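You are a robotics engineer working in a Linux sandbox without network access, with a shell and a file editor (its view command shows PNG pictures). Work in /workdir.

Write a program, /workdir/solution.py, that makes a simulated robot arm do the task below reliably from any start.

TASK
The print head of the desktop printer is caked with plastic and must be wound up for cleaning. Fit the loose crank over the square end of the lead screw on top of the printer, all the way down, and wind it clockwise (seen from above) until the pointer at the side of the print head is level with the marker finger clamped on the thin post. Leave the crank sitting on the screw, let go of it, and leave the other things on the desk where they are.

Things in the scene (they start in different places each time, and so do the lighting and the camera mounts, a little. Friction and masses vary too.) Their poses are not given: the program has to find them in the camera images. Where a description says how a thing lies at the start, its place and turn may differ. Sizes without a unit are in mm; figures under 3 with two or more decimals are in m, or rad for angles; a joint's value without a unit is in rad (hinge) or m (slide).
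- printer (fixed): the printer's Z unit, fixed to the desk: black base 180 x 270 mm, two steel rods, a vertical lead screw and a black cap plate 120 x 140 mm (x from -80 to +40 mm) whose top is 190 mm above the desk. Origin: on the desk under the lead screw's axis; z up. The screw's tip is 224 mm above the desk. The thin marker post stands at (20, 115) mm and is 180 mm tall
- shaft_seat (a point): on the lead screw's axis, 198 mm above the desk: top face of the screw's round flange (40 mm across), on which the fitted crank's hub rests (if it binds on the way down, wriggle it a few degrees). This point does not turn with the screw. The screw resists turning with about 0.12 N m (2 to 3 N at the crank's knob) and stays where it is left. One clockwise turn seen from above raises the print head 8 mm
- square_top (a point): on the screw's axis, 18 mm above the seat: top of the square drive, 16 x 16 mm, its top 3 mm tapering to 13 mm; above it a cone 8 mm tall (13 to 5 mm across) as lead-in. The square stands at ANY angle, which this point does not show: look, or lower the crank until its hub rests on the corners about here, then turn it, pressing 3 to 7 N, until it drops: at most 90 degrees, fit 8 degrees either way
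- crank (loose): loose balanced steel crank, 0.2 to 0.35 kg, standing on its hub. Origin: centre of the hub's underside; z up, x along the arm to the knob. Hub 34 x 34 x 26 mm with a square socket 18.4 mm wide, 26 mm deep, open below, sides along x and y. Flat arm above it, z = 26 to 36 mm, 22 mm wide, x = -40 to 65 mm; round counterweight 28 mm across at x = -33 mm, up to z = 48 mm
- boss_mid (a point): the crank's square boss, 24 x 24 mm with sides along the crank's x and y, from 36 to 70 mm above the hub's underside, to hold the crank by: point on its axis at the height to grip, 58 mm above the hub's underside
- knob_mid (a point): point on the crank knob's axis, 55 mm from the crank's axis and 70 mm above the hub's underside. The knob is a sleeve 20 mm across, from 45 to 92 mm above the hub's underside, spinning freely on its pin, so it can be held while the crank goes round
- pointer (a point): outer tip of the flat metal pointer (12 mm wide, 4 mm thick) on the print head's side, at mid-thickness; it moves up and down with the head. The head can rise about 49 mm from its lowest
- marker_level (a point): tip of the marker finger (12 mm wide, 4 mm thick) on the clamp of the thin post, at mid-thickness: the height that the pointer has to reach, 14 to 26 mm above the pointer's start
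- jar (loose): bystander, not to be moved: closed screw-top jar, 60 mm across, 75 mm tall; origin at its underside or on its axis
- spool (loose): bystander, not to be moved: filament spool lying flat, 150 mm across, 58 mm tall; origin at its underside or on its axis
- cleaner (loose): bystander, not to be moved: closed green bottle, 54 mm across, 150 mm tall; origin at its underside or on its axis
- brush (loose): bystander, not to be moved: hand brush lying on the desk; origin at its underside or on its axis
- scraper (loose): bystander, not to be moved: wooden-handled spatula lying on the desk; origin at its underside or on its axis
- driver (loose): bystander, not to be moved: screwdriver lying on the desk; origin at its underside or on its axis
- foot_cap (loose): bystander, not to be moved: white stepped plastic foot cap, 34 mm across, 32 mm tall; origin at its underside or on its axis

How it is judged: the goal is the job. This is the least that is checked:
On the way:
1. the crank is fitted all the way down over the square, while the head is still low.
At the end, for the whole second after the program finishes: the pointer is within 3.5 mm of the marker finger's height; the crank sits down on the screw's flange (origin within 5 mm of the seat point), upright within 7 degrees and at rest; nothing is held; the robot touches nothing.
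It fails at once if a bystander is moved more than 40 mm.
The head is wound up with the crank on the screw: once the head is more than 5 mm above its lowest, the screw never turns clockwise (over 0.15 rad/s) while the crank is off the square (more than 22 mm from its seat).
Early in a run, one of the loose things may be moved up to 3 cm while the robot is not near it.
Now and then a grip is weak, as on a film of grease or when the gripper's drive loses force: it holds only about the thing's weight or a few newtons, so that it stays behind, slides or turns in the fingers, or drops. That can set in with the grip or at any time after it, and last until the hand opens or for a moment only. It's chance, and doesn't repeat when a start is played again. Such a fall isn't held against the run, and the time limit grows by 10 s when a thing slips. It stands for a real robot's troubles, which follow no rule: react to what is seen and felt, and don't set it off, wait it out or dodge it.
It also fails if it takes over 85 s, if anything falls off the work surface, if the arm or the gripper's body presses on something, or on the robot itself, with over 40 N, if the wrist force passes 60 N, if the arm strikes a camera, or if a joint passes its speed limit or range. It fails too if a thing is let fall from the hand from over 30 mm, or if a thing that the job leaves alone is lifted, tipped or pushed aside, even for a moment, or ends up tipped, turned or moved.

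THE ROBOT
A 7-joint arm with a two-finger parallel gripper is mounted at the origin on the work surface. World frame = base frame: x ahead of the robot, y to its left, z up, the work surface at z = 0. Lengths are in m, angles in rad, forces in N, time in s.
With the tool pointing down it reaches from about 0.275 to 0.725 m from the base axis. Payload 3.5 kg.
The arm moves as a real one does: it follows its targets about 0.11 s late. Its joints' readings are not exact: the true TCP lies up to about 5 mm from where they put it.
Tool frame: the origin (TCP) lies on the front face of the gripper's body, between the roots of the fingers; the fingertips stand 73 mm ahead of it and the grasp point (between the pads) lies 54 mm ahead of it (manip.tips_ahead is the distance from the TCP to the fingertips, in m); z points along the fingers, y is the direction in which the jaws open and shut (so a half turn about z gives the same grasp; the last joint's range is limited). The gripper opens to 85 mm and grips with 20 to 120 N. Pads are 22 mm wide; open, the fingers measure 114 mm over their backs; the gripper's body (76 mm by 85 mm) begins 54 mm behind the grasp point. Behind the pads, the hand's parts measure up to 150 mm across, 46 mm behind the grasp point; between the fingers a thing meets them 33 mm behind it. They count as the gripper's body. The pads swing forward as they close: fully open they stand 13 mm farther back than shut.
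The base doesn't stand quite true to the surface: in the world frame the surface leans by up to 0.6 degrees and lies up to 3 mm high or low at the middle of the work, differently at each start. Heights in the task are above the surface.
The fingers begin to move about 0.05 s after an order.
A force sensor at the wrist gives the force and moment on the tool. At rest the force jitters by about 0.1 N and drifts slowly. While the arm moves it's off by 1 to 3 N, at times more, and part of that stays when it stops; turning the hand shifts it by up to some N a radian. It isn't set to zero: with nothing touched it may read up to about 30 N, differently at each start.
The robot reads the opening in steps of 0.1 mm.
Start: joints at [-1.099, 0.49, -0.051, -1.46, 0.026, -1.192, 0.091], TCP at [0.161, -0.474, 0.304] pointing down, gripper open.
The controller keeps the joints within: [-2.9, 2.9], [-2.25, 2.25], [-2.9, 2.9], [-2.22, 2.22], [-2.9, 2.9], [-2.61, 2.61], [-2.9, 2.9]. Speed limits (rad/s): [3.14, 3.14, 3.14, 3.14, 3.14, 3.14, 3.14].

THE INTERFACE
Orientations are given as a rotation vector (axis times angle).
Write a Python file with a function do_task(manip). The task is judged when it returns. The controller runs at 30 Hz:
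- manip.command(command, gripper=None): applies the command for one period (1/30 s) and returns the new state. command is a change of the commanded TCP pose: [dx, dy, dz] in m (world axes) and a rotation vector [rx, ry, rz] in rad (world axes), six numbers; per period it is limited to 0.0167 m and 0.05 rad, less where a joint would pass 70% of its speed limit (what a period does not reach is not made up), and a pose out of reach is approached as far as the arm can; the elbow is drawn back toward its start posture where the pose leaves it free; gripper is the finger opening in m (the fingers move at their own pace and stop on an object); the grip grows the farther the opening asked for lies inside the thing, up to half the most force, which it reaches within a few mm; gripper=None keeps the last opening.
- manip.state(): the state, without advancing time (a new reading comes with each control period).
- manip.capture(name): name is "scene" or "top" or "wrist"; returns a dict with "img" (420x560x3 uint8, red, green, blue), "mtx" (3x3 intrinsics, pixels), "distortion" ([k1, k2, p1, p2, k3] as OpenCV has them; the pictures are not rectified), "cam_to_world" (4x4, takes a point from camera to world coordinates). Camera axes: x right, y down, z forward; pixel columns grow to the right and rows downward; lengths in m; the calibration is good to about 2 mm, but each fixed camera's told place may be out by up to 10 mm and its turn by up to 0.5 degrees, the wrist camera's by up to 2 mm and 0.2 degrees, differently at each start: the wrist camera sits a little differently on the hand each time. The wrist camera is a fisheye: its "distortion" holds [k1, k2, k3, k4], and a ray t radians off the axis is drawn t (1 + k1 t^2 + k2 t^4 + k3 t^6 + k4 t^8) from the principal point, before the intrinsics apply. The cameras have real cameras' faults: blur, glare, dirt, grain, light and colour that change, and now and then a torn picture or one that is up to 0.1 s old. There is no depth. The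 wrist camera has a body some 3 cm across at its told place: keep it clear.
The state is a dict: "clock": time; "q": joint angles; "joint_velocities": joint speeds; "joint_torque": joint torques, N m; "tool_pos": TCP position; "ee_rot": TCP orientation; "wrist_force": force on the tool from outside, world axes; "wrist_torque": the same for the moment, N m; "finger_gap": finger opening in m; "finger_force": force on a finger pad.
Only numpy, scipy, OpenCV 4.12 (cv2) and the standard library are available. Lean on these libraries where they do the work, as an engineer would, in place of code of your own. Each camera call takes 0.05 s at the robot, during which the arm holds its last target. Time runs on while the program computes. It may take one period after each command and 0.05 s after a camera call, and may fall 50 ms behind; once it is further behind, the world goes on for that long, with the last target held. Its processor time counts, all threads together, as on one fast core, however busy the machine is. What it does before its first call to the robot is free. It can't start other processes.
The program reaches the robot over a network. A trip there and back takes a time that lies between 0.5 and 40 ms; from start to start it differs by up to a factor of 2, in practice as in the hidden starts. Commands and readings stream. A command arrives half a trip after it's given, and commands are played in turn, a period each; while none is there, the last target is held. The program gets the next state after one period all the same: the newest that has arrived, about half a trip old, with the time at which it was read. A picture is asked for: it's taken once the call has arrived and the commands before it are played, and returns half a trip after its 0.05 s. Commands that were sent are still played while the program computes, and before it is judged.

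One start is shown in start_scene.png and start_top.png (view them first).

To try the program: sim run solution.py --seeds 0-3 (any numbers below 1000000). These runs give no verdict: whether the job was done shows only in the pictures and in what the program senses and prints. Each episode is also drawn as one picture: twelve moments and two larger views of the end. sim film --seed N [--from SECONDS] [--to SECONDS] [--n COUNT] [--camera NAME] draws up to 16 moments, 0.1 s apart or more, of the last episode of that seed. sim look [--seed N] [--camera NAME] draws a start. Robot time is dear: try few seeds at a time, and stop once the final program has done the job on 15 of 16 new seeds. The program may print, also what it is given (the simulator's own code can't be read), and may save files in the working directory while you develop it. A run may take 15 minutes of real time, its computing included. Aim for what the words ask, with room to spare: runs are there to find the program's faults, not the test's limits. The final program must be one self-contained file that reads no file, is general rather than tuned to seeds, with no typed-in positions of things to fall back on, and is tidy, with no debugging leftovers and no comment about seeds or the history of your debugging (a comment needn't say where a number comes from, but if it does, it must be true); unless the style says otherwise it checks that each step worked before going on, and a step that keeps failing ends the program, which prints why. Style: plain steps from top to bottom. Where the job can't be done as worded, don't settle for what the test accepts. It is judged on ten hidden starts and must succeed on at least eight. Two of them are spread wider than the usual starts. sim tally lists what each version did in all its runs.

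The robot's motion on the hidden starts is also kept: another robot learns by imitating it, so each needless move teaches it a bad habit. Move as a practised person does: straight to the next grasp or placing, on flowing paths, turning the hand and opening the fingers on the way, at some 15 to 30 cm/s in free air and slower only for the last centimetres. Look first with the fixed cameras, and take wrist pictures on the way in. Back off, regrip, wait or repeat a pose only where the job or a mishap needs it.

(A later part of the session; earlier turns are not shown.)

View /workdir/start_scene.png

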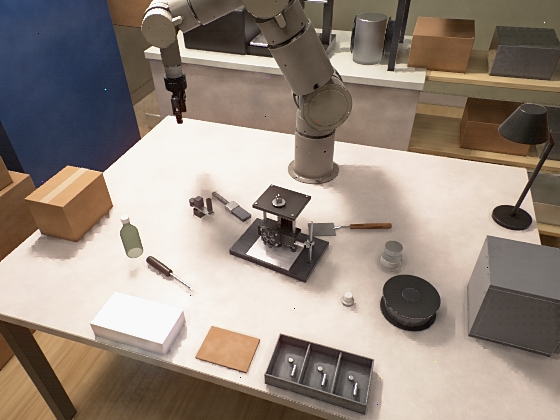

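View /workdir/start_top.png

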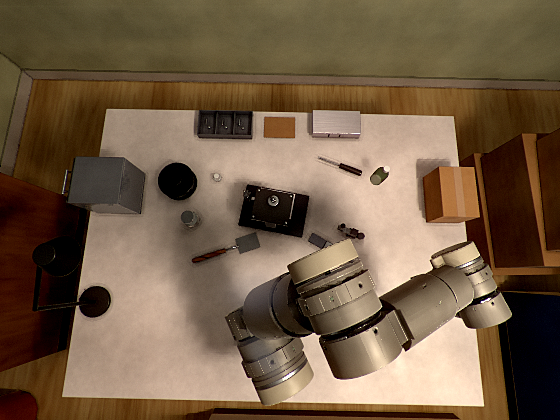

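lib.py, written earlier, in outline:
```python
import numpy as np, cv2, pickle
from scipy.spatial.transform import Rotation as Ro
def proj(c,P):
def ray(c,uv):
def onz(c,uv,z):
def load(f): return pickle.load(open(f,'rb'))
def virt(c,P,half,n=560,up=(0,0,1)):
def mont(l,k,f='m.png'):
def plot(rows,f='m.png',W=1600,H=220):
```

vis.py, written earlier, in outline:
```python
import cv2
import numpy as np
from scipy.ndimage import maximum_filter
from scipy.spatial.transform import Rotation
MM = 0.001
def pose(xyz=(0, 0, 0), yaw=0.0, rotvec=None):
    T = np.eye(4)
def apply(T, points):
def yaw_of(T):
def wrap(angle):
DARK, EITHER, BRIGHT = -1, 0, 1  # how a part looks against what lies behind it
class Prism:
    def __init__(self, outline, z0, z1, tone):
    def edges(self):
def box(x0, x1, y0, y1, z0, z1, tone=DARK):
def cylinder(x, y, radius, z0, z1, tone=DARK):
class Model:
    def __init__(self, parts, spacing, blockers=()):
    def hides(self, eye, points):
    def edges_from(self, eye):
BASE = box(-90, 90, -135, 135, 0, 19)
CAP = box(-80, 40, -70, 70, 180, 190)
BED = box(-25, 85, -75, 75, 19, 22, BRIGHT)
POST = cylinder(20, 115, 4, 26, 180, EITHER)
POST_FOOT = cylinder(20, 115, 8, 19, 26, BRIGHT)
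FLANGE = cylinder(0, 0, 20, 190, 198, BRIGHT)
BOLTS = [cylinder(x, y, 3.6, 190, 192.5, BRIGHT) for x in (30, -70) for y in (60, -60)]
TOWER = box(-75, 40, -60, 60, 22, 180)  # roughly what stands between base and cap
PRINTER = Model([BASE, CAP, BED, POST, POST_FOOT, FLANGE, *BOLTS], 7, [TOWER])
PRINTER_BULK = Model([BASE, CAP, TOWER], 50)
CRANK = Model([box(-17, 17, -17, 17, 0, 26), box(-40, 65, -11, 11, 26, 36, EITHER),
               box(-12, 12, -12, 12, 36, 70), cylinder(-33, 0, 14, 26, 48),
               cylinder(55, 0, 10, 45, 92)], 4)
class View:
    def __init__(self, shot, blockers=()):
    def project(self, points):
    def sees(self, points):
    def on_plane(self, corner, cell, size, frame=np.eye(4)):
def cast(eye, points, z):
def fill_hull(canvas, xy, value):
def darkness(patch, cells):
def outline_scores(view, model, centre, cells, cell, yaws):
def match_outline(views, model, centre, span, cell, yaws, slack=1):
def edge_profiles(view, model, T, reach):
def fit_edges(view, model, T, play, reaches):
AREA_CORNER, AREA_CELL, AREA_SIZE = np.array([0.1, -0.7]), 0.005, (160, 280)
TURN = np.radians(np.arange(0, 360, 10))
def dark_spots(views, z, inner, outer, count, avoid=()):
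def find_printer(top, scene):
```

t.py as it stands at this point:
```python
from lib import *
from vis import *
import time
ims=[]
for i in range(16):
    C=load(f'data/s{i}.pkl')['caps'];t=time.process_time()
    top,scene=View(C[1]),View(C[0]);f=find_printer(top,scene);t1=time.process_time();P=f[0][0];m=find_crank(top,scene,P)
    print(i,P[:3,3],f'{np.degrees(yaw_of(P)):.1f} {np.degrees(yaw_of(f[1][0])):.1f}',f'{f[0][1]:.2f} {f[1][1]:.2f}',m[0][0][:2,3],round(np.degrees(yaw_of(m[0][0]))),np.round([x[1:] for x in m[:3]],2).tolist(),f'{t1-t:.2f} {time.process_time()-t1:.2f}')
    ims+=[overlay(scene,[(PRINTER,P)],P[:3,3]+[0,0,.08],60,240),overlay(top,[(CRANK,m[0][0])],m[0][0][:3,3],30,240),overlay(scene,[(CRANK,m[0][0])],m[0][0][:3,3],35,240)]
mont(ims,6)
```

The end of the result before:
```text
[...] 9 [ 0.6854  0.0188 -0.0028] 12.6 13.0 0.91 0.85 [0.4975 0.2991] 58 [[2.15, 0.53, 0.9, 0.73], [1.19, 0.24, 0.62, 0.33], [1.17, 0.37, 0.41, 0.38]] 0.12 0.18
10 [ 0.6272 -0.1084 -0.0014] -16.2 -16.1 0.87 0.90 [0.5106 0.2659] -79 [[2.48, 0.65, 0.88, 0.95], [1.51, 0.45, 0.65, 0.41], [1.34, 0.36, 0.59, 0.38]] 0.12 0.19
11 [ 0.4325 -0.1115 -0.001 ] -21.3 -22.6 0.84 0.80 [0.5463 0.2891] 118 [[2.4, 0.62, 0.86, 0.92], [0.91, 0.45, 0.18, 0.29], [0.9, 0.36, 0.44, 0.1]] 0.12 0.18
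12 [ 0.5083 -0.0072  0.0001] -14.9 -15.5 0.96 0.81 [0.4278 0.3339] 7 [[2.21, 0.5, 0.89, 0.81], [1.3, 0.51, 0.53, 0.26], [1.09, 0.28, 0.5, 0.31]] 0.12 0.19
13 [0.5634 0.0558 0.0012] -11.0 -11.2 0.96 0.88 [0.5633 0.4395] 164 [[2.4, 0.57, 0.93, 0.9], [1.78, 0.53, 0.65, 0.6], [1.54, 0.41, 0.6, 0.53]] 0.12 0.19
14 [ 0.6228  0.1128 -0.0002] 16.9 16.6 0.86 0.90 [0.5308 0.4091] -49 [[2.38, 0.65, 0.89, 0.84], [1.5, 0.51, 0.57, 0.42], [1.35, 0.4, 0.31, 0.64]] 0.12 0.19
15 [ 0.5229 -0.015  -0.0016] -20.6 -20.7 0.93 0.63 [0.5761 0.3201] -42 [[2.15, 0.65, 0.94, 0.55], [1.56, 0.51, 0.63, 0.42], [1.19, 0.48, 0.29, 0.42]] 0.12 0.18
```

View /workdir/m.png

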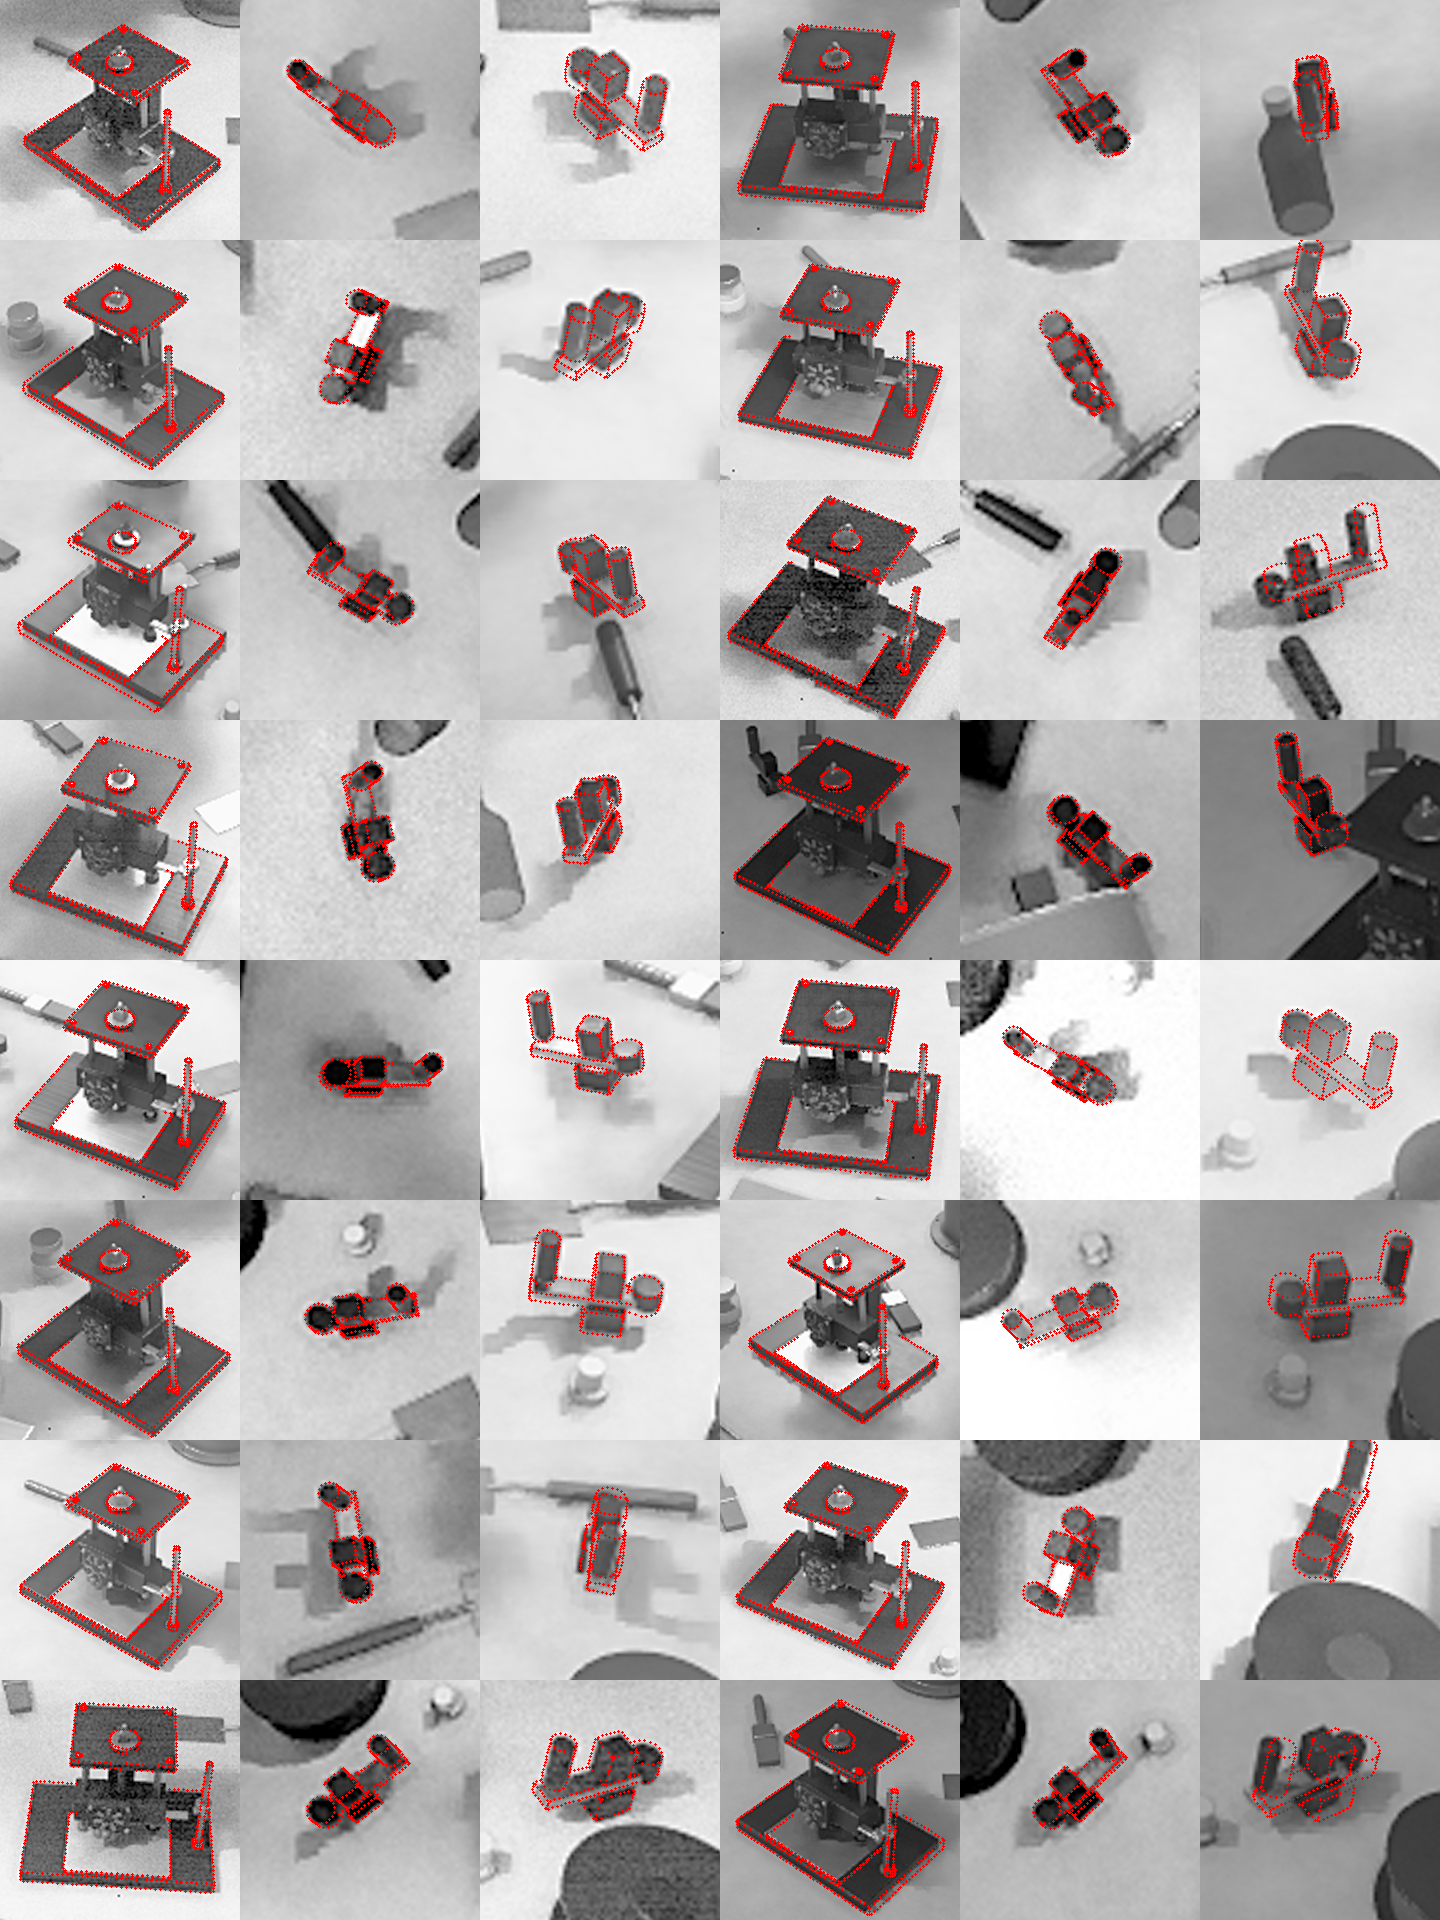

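```bash
cd /workdir; cat > kin.py <<'E'
from lib import *
from scipy.optimize import least_squares
import itertools
L=load('data/survey1.pkl')['log']+load('data/survey0.pkl')['log']
q=np.array([l[0]['q'] for l in L])[::5];p=np.array([l[0]['tool_pos'] for l in L])[::5];Rm=Ro.from_rotvec([l[0]['ee_rot'] for l in L][::5])
def frames(q,sg):
    R=Ro.identity(len(q));out=[R]
    for i,ax in enumerate('zyzyzyz'): R=R*Ro.from_euler(ax,sg[i]*q[:,i]);out.append(R)
    return out
best=min(((((frames(q,[1,1,a,-1,b,-1,c])[-1].inv()*Rm).as_matrix().std(0).sum()),a,b,c) for a,b,c in itertools.product((1,-1),repeat=3)));print(best)
sg=[1,1,best[1],-1,best[2],-1,best[3]]
A=np.concatenate([f.as_matrix() for f in frames(q,sg)],2).reshape(-1,24)
x=np.linalg.lstsq(A,p.ravel(),rcond=1e-6)[0];print(x.reshape(8,3),np.abs(A@x-p.ravel()).max())
from scipy.optimize import minimize
def fk(q):
    f=frames(q[None],sg);return np.concatenate([g.as_matrix() for g in f],2)[0]@x,f[-1].as_matrix()[0]
for z in(.11,.25,.31,.325,.34,.36,.38):
    r=minimize(lambda q:-np.hypot(*fk(q)[0][:2]),np.array([0,.9,0,-.6,0,-1.6,0]),constraints={'type':'eq','fun':lambda q:np.r_[fk(q)[0][2]-z,fk(q)[1][:2,2],q[0],q[2]]});print(z,-r.fun,r.x)
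E
python3 kin.py
```

```text
(np.float64(6.913764904023152e-15), 1, 1, 1)
[[ 0.      0.      0.1724]
 [ 0.      0.0597  0.1724]
 [-0.      0.0597  0.2083]
 [ 0.     -0.0497  0.2083]
 [ 0.     -0.0497  0.1656]
 [-0.     -0.038   0.1656]
 [ 0.     -0.038   0.1442]
 [ 0.      0.      0.1442]] 7.771561172376096e-16
0.11 0.7479821832177002 [ 0.      1.4988  0.     -0.      0.     -1.6428  0.    ]
0.25 0.7244438935713085 [ 0.      1.3087  0.     -0.      0.     -1.8329 -0.    ]
0.31 0.7056665955825192 [ 0.      1.2246  0.      0.      0.     -1.917   0.    ]
0.325 0.7000906686584074 [ 0.      1.2031  0.     -0.      0.     -1.9384 -0.    ]
0.34 0.694145914989785 [ 0.      1.1815  0.     -0.0001  0.     -1.9599  0.    ]
0.36 0.685629171417482 [ 0.      1.1524  0.     -0.0001  0.     -1.989  -0.    ]
0.38 0.6764141946219077 [ 0.      1.123   0.     -0.0001  0.     -2.0185  0.    ]
```

```bash
cd /workdir; cat > arm.py <<'E'


# ---------------------------------------------------------------- the arm

DT, LAG = 1 / 30, 0.115
GRASP_AHEAD = 0.054
SHOULDER, WRIST_BEHIND, STRETCH = np.array([0, 0, 0.345]), 0.342, 0.735  # wrist: behind the grasp point
SPEED, ACCELERATION, LEVER = 0.28, 0.8, 0.2  # a turn of 1 rad counts as a move of LEVER
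UP = np.array([0, 0, 1.0])


class Failure(Exception):
    """A step did not work."""


def azimuth(point):
    return np.arctan2(point[1], point[0])


def hand_pose(point, yaw, tilt=0.0):
    """Pose of the grasp point with the fingers down, the hand leaning toward its camera by `tilt`.
    Where that is out of reach the hand also leans toward the base."""
    turn = Rotation.from_euler("ZYX", [yaw, tilt, np.pi])
    wrist = point - turn.apply(WRIST_BEHIND * UP) - SHOULDER
    lean = max(0, np.linalg.norm(wrist) - STRETCH) / (0.9 * WRIST_BEHIND)
    turn = Rotation.from_rotvec(lean * np.cross(point, UP) / np.linalg.norm(point[:2])) * turn
    return pose(point, rotvec=turn.as_rotvec())


def hand_shape(gap):
    g = gap / 2 / MM
    return Model([box(-42, 42, -45, 45, -200, -50), box(-22, 22, -40 - 0.8 * g, 40 + 0.8 * g, -70, -18),
                  box(-14, 14, g, g + 22, -50, 21), box(-14, 14, -g - 22, -g, -50, 21)], 1000)


class Arm:
    """Steers the grasp point by x, y, z, yaw and tilt."""

    def __init__(self, manip):
        self.manip = manip
        shot = manip.capture("wrist")
        self.state = manip.state()
        self.sent = self.hand
        self.mount = np.linalg.inv(self.hand) @ shot["cam_to_world"]
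        self.target = np.r_[self.hand[:3, 3], yaw_of(self.hand), 0]
        self.velocity = np.zeros(5)
        self.history = deque(maxlen=10)
        self.opening = None
        self.forces = deque([self.state["wrist_force"]], maxlen=6)
        self.tare()

    @property
    def hand(self):
        return pose(self.state["tool_pos"], rotvec=self.state["ee_rot"]) @ pose(GRASP_AHEAD * UP)

    @property
    def gap(self):
        return self.state["finger_gap"]

    @property
    def force(self):
        return np.mean(list(self.forces)[-2:], 0) - self.bias

    def tare(self):
        self.bias = np.mean(self.forces, 0)

    def step(self, velocity):
        """Advance the target for one period."""
        self.velocity = np.array(velocity, float)
        self.target = self.target + self.velocity * DT
        goal, tcp = hand_pose(self.target[:3], *self.target[3:]), pose(-GRASP_AHEAD * UP)
        shift = limit((goal @ tcp)[:3, 3] - (self.sent @ tcp)[:3, 3], 0.0165)
        turn = limit(Rotation.from_matrix(goal[:3, :3] @ self.sent[:3, :3].T).as_rotvec(), 0.0495)
        self.state = self.manip.command(np.r_[shift, turn], self.opening)
        self.sent = nudged(self.sent @ tcp, np.r_[shift, turn]) @ np.linalg.inv(tcp)
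        self.history.append([self.state["clock"], self.sent])
        self.forces.append(self.state["wrist_force"])

    def make_up(self):
        """In free air, feed back what the arm has lost of its commands."""
        times = np.array([t for t, _ in self.history])
        k = np.abs(times - self.state["clock"] + LAG).argmin()
        scale = np.repeat([1, LEVER], 3)
        error = difference(self.hand, self.history[k][1]) * scale
        doubt = 0.5 * np.linalg.norm(difference(self.sent, self.history[0][1]) * scale)
        correction = 0.12 * (error - limit(error, doubt)) / scale
        for entry in self.history:
            entry[1] = nudged(entry[1], correction)
        self.sent = self.history[-1][1]

    def move(self, point, yaw=None, tilt=None, speed=SPEED, near=0.0003, watch=None):
        """Head for a pose; returns `near` it, still moving, so that the next move blends in."""
        goal = np.r_[point, self.target[3] if yaw is None else yaw, self.target[4] if tilt is None else tilt]
        size = lambda v: max(np.linalg.norm(v[:3]), LEVER * np.linalg.norm(v[3:]))
        while (distance := size(goal - self.target)) > near:
            pace = min(speed, np.sqrt(1.4 * ACCELERATION * distance), 12 * distance)
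            change = (goal - self.target) * pace / distance - self.velocity
            self.step(self.velocity + change * min(1, ACCELERATION * DT / (size(change) + 1e-9)))
            self.make_up()
            if watch:
                watch()

    def wait(self, seconds):
        for _ in range(round(seconds / DT)):
            self.step(np.zeros(5))

    def set_fingers(self, opening):
        """Move the fingers and wait until they have stopped."""
        self.opening, gaps = opening, []
        while len(gaps) < 6 or (np.ptp(gaps[-3:]) > 0.0004 and len(gaps) < 40):
            self.wait(DT)
            gaps.append(self.gap)

    def look(self):
        """A wrist picture, and the hand's pose that goes with it."""
        shot = self.manip.capture("wrist")
        hand = shot["cam_to_world"] @ np.linalg.inv(self.mount)
        return View(shot, [(hand_shape(self.gap), hand)]), hand


def limit(vector, length):
    return vector * min(1, length / (np.linalg.norm(vector) + 1e-12))


def nudged(T, change):
    """T shifted and turned about its own origin, along the world axes."""
    return pose(T[:3, 3] + change[:3], rotvec=change[3:]) @ pose(-T[:3, 3]) @ T


def difference(A, B):
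    return np.r_[A[:3, 3] - B[:3, 3], Rotation.from_matrix(A[:3, :3] @ B[:3, :3].T).as_rotvec()]
E
cat > task0.py <<'E'

def do_task(manip):
    arm = Arm(manip)
    top, scene = View(manip.capture("top")), View(manip.capture("scene"))
    printer = find_printer(top, scene)[0][0]
    crank = find_crank(top, scene, printer)[0][0]
    crank = pose([*crank[:2, 3], 0], yaw_of(crank))
    def grasp_yaw():
        mid = azimuth(crank[:3, 3]) + 1.0
        return mid + wrap(2 * (yaw_of(crank) - mid)) / 2
    arm.opening = 0.06
    if azimuth(crank[:3, 3]) > azimuth(printer[:3, 3]):
        a = (azimuth(arm.target) + azimuth(crank[:3, 3])) / 2
        arm.move([.42 * np.cos(a), .42 * np.sin(a), .30], (arm.target[3] + grasp_yaw()) / 2, near=.15)
        arm.move(crank[:3, 3] + .27 * UP, grasp_yaw(), near=.1)
    arm.move(crank[:3, 3] + .19 * UP, grasp_yaw(), near=.05)
    v, h = arm.look()
    T, sc = match_outline([v], CRANK, crank[:3, 3], .05, .0025, yaw_of(crank) + np.radians(np.arange(-30, 31, 10)))
    crank, q = fit_edges(v, CRANK, T, (.01, .01, .005, .005, .005, .1), (4, 2))
    print('crank1', sc, q, crank[:3, 3], yaw_of(crank)); LOG(v, [(CRANK, crank)])
    crank = pose([*crank[:2, 3], 0], yaw_of(crank))
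    yaw = arm.target[3] + wrap(2 * (yaw_of(crank) - arm.target[3])) / 2
    arm.move(crank[:3, 3] + .12 * UP, yaw, near=.003)
    v, h = arm.look()
    T, sc = match_outline([v], CRANK, crank[:3, 3], .024, .002, yaw_of(crank) + np.radians([-6, 0, 6]))
    crank, q = fit_edges(v, CRANK, T, (.01, .01, .005, .005, .005, .1), (4, 2))
    print('crank2', sc, q, crank[:3, 3], yaw_of(crank)); LOG(v, [(CRANK, crank)])
    yaw = arm.target[3] + wrap(2 * (yaw_of(crank) - arm.target[3])) / 2
    arm.move(apply(crank, .06 * UP), yaw, speed=.15)
    arm.set_fingers(0.0)
    held = np.linalg.inv(arm.hand) @ crank
    print('gap', arm.gap, arm.state['finger_force'], held[:3, 3])
    def inhand(v, h):
        T, q = fit_edges(v, CRANK, h @ held, (.003, .003, .005, .02, .02, .03), (5, 2))
        H = np.linalg.inv(h) @ T
        print('  held', q, H[:3, 3], H[:3, 2]); v.blockers.append((CRANK, T))
        return H
    v, h = arm.look(); held = inhand(v, h); LOG(v, [(CRANK, h @ held)])
    yaw = azimuth(printer[:3, 3]) + 2.55
    arm.move([*arm.target[:2], .31], (arm.target[3] * 2 + yaw) / 3, near=.08)
    arm.move(printer[:3, 3] + .305 * UP, yaw, near=.04)
    v, h = arm.look(); H = inhand(v, h)
    T, sc = match_outline([v], PRINTER_BULK, printer[:3, 3], .036, .003, [yaw_of(printer)])
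    printer, q = fit_edges(v, PRINTER, T, (.01, .01, .005, .01, .01, .02), (6, 3, 2))
    print('printer1', sc, q, printer[:3, 3], yaw_of(printer)); LOG(v, [(PRINTER, printer), (CRANK, h @ H)])
    def over(z):
        return apply(printer, z * UP) - hand_pose(arm.target[:3], yaw)[:3, :3] @ held[:3, 3]
    arm.move(over(.234), yaw)
    arm.wait(.1)
    v, h = arm.look(); H = inhand(v, h)
    printer, q = fit_edges(v, PRINTER, printer, (.01, .01, .005, .01, .01, .02), (6, 3, 2))
    print('printer2', q, printer[:3, 3], yaw_of(printer)); LOG(v, [(PRINTER, printer), (CRANK, h @ H)])
    arm.move(over(.226), yaw, speed=.05, near=.001)
    arm.tare()
    height = lambda: apply(np.linalg.inv(printer) @ arm.hand, held[:3, 3])[2] - .198
    print('insert', arm.state['clock']); turning = 0; n = 0
    for k in range(300):
        f = arm.force
        side = f[:2] - limit(f[:2], 1.5)
        vz = -0.012 if f[2] < 1.5 else 0.0005 * (f[2] - 5)
        if f[2] > 3 and height() > .008: turning = 1
        if height() < .011: turning = 0
        arm.step([*limit(side * .0006, .01), vz, -.5 * turning, 0])
        NOTE(height())
        n = n + 1 if f[2] > 3 and height() < .006 else 0
        if n > 4 or yaw - arm.target[3] > 2: break
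    print('seated', arm.state['clock'], height(), yaw - arm.target[3], apply(np.linalg.inv(printer) @ arm.hand, held[:3, 3]))
    crank = arm.hand @ held
    arm.set_fingers(.042)
    centre = crank[:3, 3]; angle = yaw_of(crank)
    knob = lambda a: centre + [.055 * np.cos(a), .055 * np.sin(a), .076]
    yaw = azimuth(centre) + 2.2
    arm.move(centre + .125 * UP, near=.012)
    arm.move(knob(angle) + .05 * UP, yaw, .48, near=.005)
    v, h = arm.look(); T, q = fit_edges(v, CRANK, crank, (.003, .003, .005, .02, .02, .1), (5, 2))
    print('onscrew', q, T[:3, 3] - centre, yaw_of(T) - angle); LOG(v, [(CRANK, T), (PRINTER, printer)])
    arm.move(knob(angle), yaw, .48, speed=.15)
    arm.wait(.1); arm.tare()
    arm.set_fingers(0.012)
    print('knob', arm.state['clock'], arm.gap, arm.force)
    a0 = angle; w = 0; nxt = angle - .3
    while angle > a0 - 4 * np.pi:
        w = min(2.4, w + 5 * DT, np.sqrt(10 * (angle - a0 + 4 * np.pi)) + .05); angle -= w * DT
        f = arm.force; r = np.array([np.cos(angle + w * .15), np.sin(angle + w * .15), 0])
        fr = f @ r
        centre = centre + DT * .0005 * (r * (fr - np.clip(fr, -2, 2)) + UP * (f[2] - np.clip(f[2], -1, 2)))
        arm.step(np.r_[(knob(angle) - arm.target[:3]) / DT, 0, 0])
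        NOTE(0)
        if angle < nxt:
            nxt -= np.pi / 4
            if -0.3 < wrap(angle - yaw_of(printer) - .5) < 3.0:
                v, h = arm.look(); p = h[:3, 3] - centre
                WIND(v, h, printer, centre, (a0 - angle + wrap(angle - azimuth(p))) / 2 / np.pi * 8)
    arm.wait(.1)
    print('wound', arm.state['clock'], centre - crank[:3, 3])
    arm.set_fingers(.04)
    arm.move(arm.target[:3] + .06 * UP)
    return arm, printer
E
cat > harness.py <<'E'
import numpy as np, pickle, os, time
np.set_printoptions(precision=4,suppress=True,linewidth=170)
REC=dict(log=[],caps=[],fits=[],notes=[],wind=[],truth=[])
class Tap:
    def __init__(s,m): s.m=m; s.tips_ahead=m.tips_ahead
    def state(s): return s.m.state()
    def command(s,c,g=None):
        r=s.m.command(c,g); REC['log'].append((r,np.array(c),g)); return r
    def capture(s,n):
        c=s.m.capture(n); c['name']=n; c['clock']=s.m.state()['clock']; REC['caps'].append(c); return c
def LOG(v,items): REC['fits'].append((len(REC['caps'])-1,[('crank' if m is CRANK else 'printer',T) for m,T in items]))
def NOTE(x): REC['notes'].append((len(REC['log'])-1,x))
def WIND(v,h,printer,centre,rise): REC['wind'].append((len(REC['caps'])-1,h,printer,centre,rise))
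def truth(arm,printer):
    a=yaw_of(printer);P=lambda *p:apply(printer,np.array(p))
    arm.opening=0
    arm.move(P(-.12,.18,.32),a-.3,0,near=.02); arm.move(P(-.12,.18,.3),a-1.2,0,near=.02); arm.move(P(-.12,.18,.115),a-1.3); arm.wait(.3)
    for _ in range(2): arm.look(); REC['truth'].append((len(REC['caps'])-1,printer))
_task=do_task
def do_task(manip):
    try:
        r=_task(Tap(manip))
        if r: truth(*r)
    finally: pickle.dump(REC,open('/workdir/data/last.pkl','wb'))
E
cat > run0.sh <<'E'
(echo "from collections import deque"; cat vis.py arm.py task0.py harness.py) > dev.py
for s in "$@"; do sim run dev.py --seeds $s; mv data/last.pkl data/r$s.pkl; done
E
cat > show.py <<'E'
from lib import *
from vis import *
import sys
ims=[]
for s in sys.argv[1:]:
    d=load(f'data/r{s}.pkl')
    for k,it in d['fits']:
        M=[(CRANK if n=='crank' else PRINTER,T) for n,T in it]
        ims.append(overlay(d['caps'][k],M,apply(M[0][1],[0,0,.04 if it[0][0]=='crank' else .15]),70 if it[0][0]=='crank' else 110,320))
mont(ims,6)
L=d['log'];t=np.array([l[0]['clock'] for l in L]);g=lambda k:np.array([l[0][k] for l in L])
a,b=d['notes'][0][0]-10,d['notes'][-1][0]+20
c=np.cumsum([l[1][:3] for l in L],0);p=g('tool_pos');e=p-np.array([np.interp(t-.115,t,x) for x in c.T]).T
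s=slice(a,b)
plot([('speed',t,np.linalg.norm(np.gradient(p,t,axis=0),axis=1)),('q',t,g('q')),('ff',t,g('finger_force')),('h',t[s],np.interp(np.arange(a,b),*np.array(d['notes']).T)*1e3),('F',t[s],g('wrist_force')[s]-g('wrist_force')[a+10]),('T',t[s],g('wrist_torque')[s]-g('wrist_torque')[a+10]),('e',t[s],(e[s]-e[a+10])*1e3)],'m2.png')
E
bash run0.sh 0; python3 show.py 0
```

View /workdir/m.png

View /workdir/m2.png

```text
seed 0: ran (29.37 s, 0.31 s of it while the program computed)
  peaks (forces smoothed over 0.04 s; joint_speed as a share of its limit): {'wrist_N': 18.11, 'joint_speed': 0.63}
  printed:
    crank1 0.5203535 0.6961325966850829 [ 0.4974  0.2197 -0.0026] 0.9064100730967541
    crank2 0.5819516 0.772093023255814 [0.4973 0.2198 0.0026] 0.9136390643867836
    gap 0.023056000000000004 59.6463668346405 [-0.     -0.0023  0.0633]
      held 0.3333333333333333 [ 0.0009 -0.0009  0.0603] [ 0.008   0.0038 -1.    ]
      held 0.5859375 [0.0012 0.001  0.0617] [ 0.0007  0.0041 -1.    ]
    printer1 0.542273 0.7695852534562212 [ 0.51   -0.0382  0.002 ] -0.39541905072265354
      held 0.6484375 [0.0011 0.0007 0.0612] [-0.0015  0.0001 -1.    ]
    printer2 0.8218181818181818 [ 0.511  -0.0364  0.003 ] -0.39482295879944435
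    insert 7.7917
    seated 13.8583 0.00586953456760983 8.510151928931009e-05 [ 0.0004 -0.0022  0.2039]
    onscrew 0.2733812949640288 [-0.0004 -0.0012 -0.0004] -0.03055372031584236
    knob 16.3833 0.012052000000000002 [-0.2811  0.3448 -0.5612]
    wound 22.6833 [0.0001 0.0003 0.0008]
seed 0 drawn, picture: /workdir/pics/film_19_0.png
1 run
```

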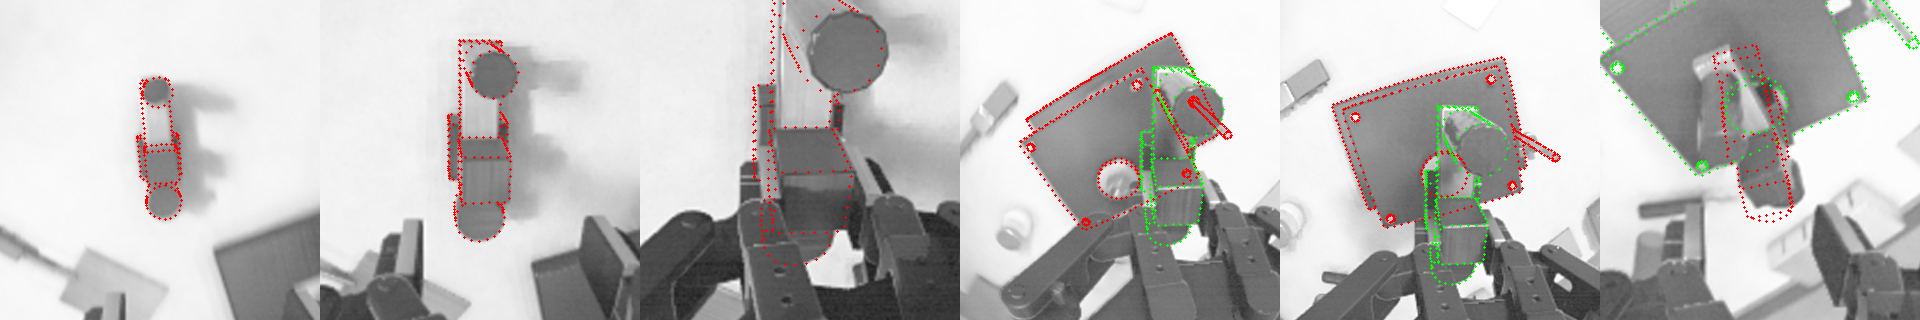

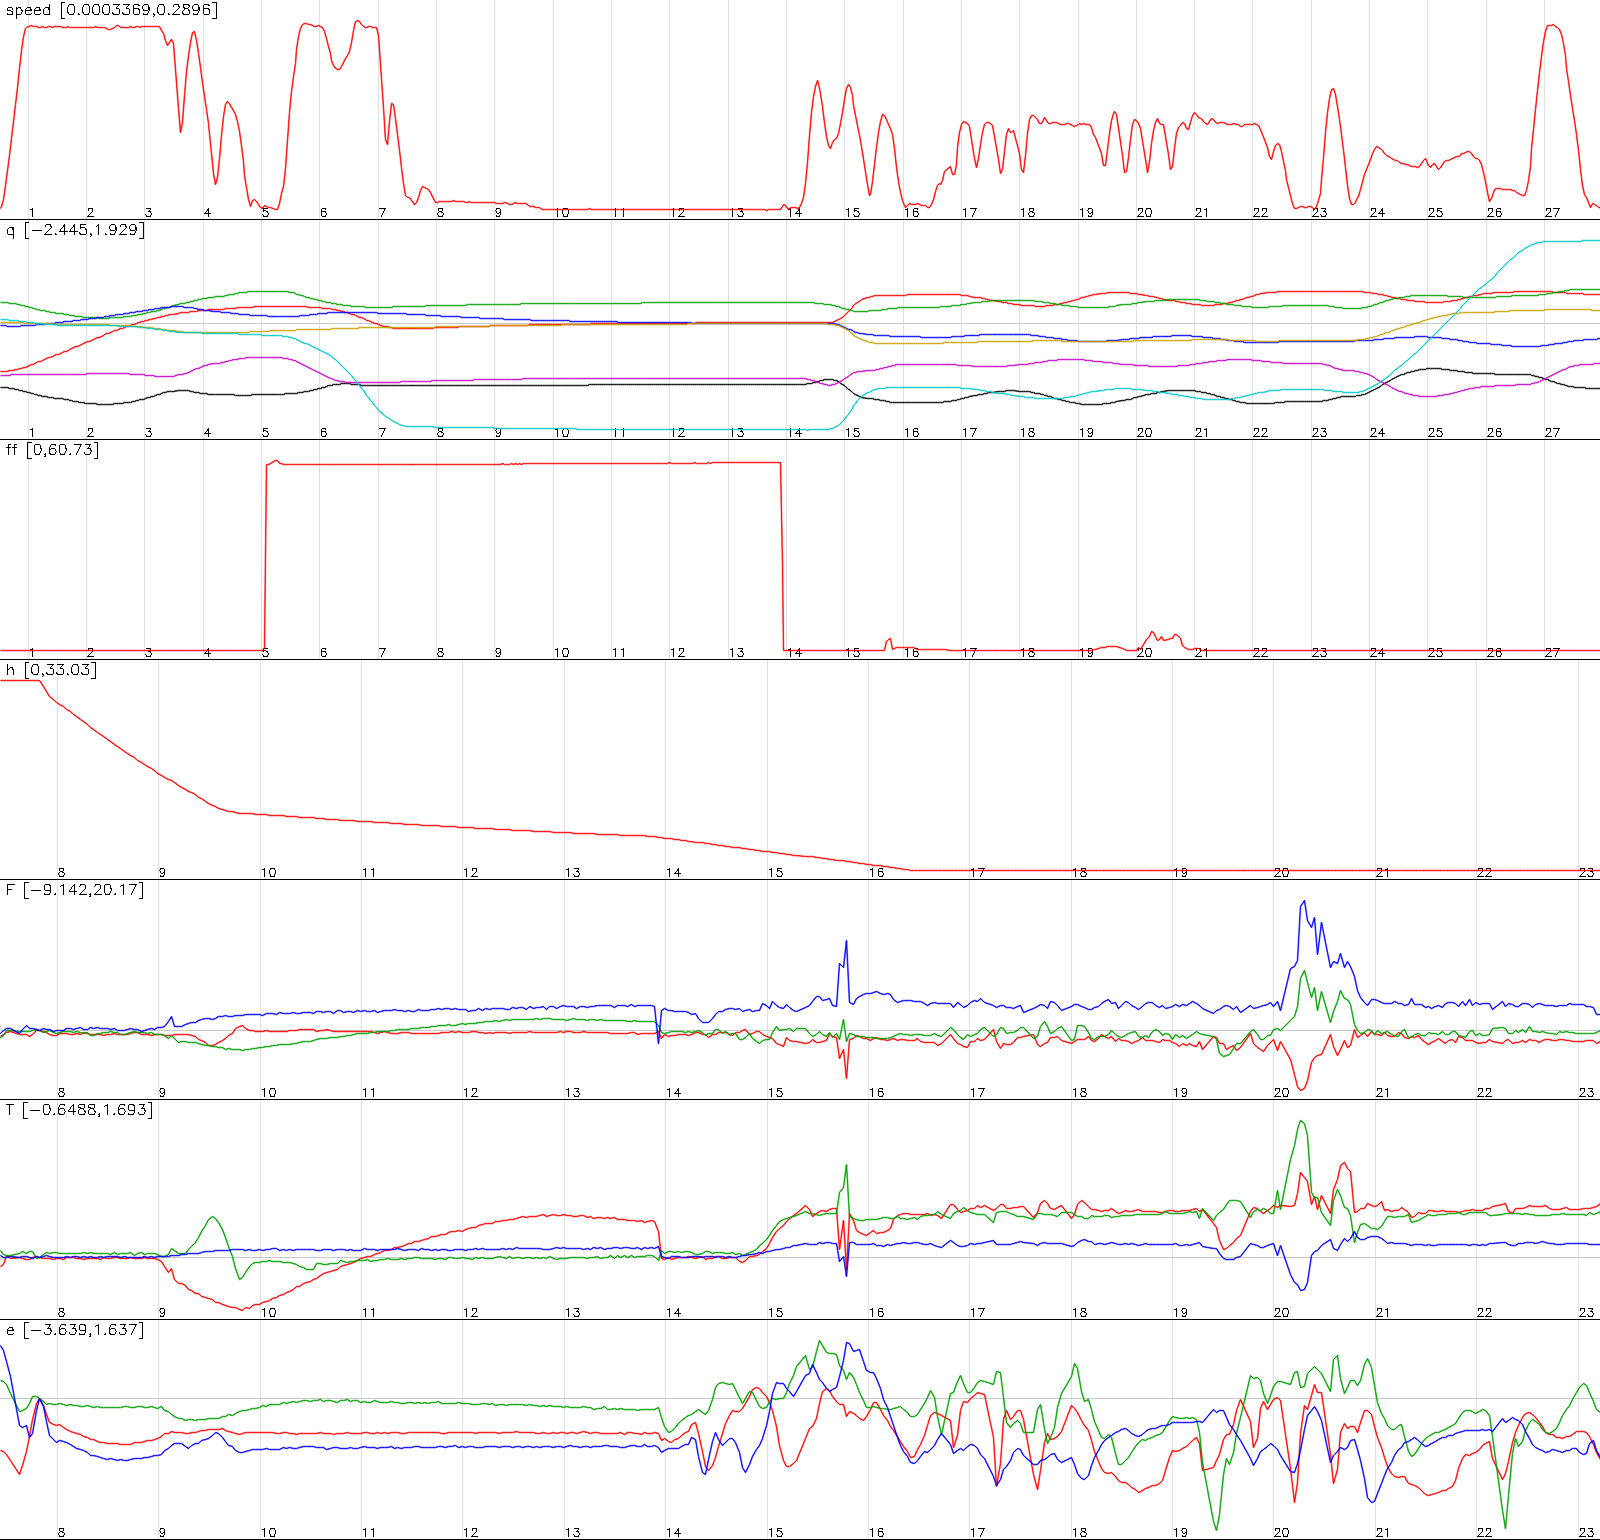

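```bash
cd /workdir; sim film --seed 0 --from 13.5 --to 16.6 --n 12 --camera wrist; cat > t.py <<'E'
from lib import *
d=load('data/r0.pkl');mont([c['img'][...,::-1] for c in d['caps'][7:13]],3)
E
python3 t.py; cp $(ls -t pics/*|head -1) m2.png
```

View /workdir/m.png

View /workdir/m2.png

```text
picture: /workdir/pics/part_0_0.png
```

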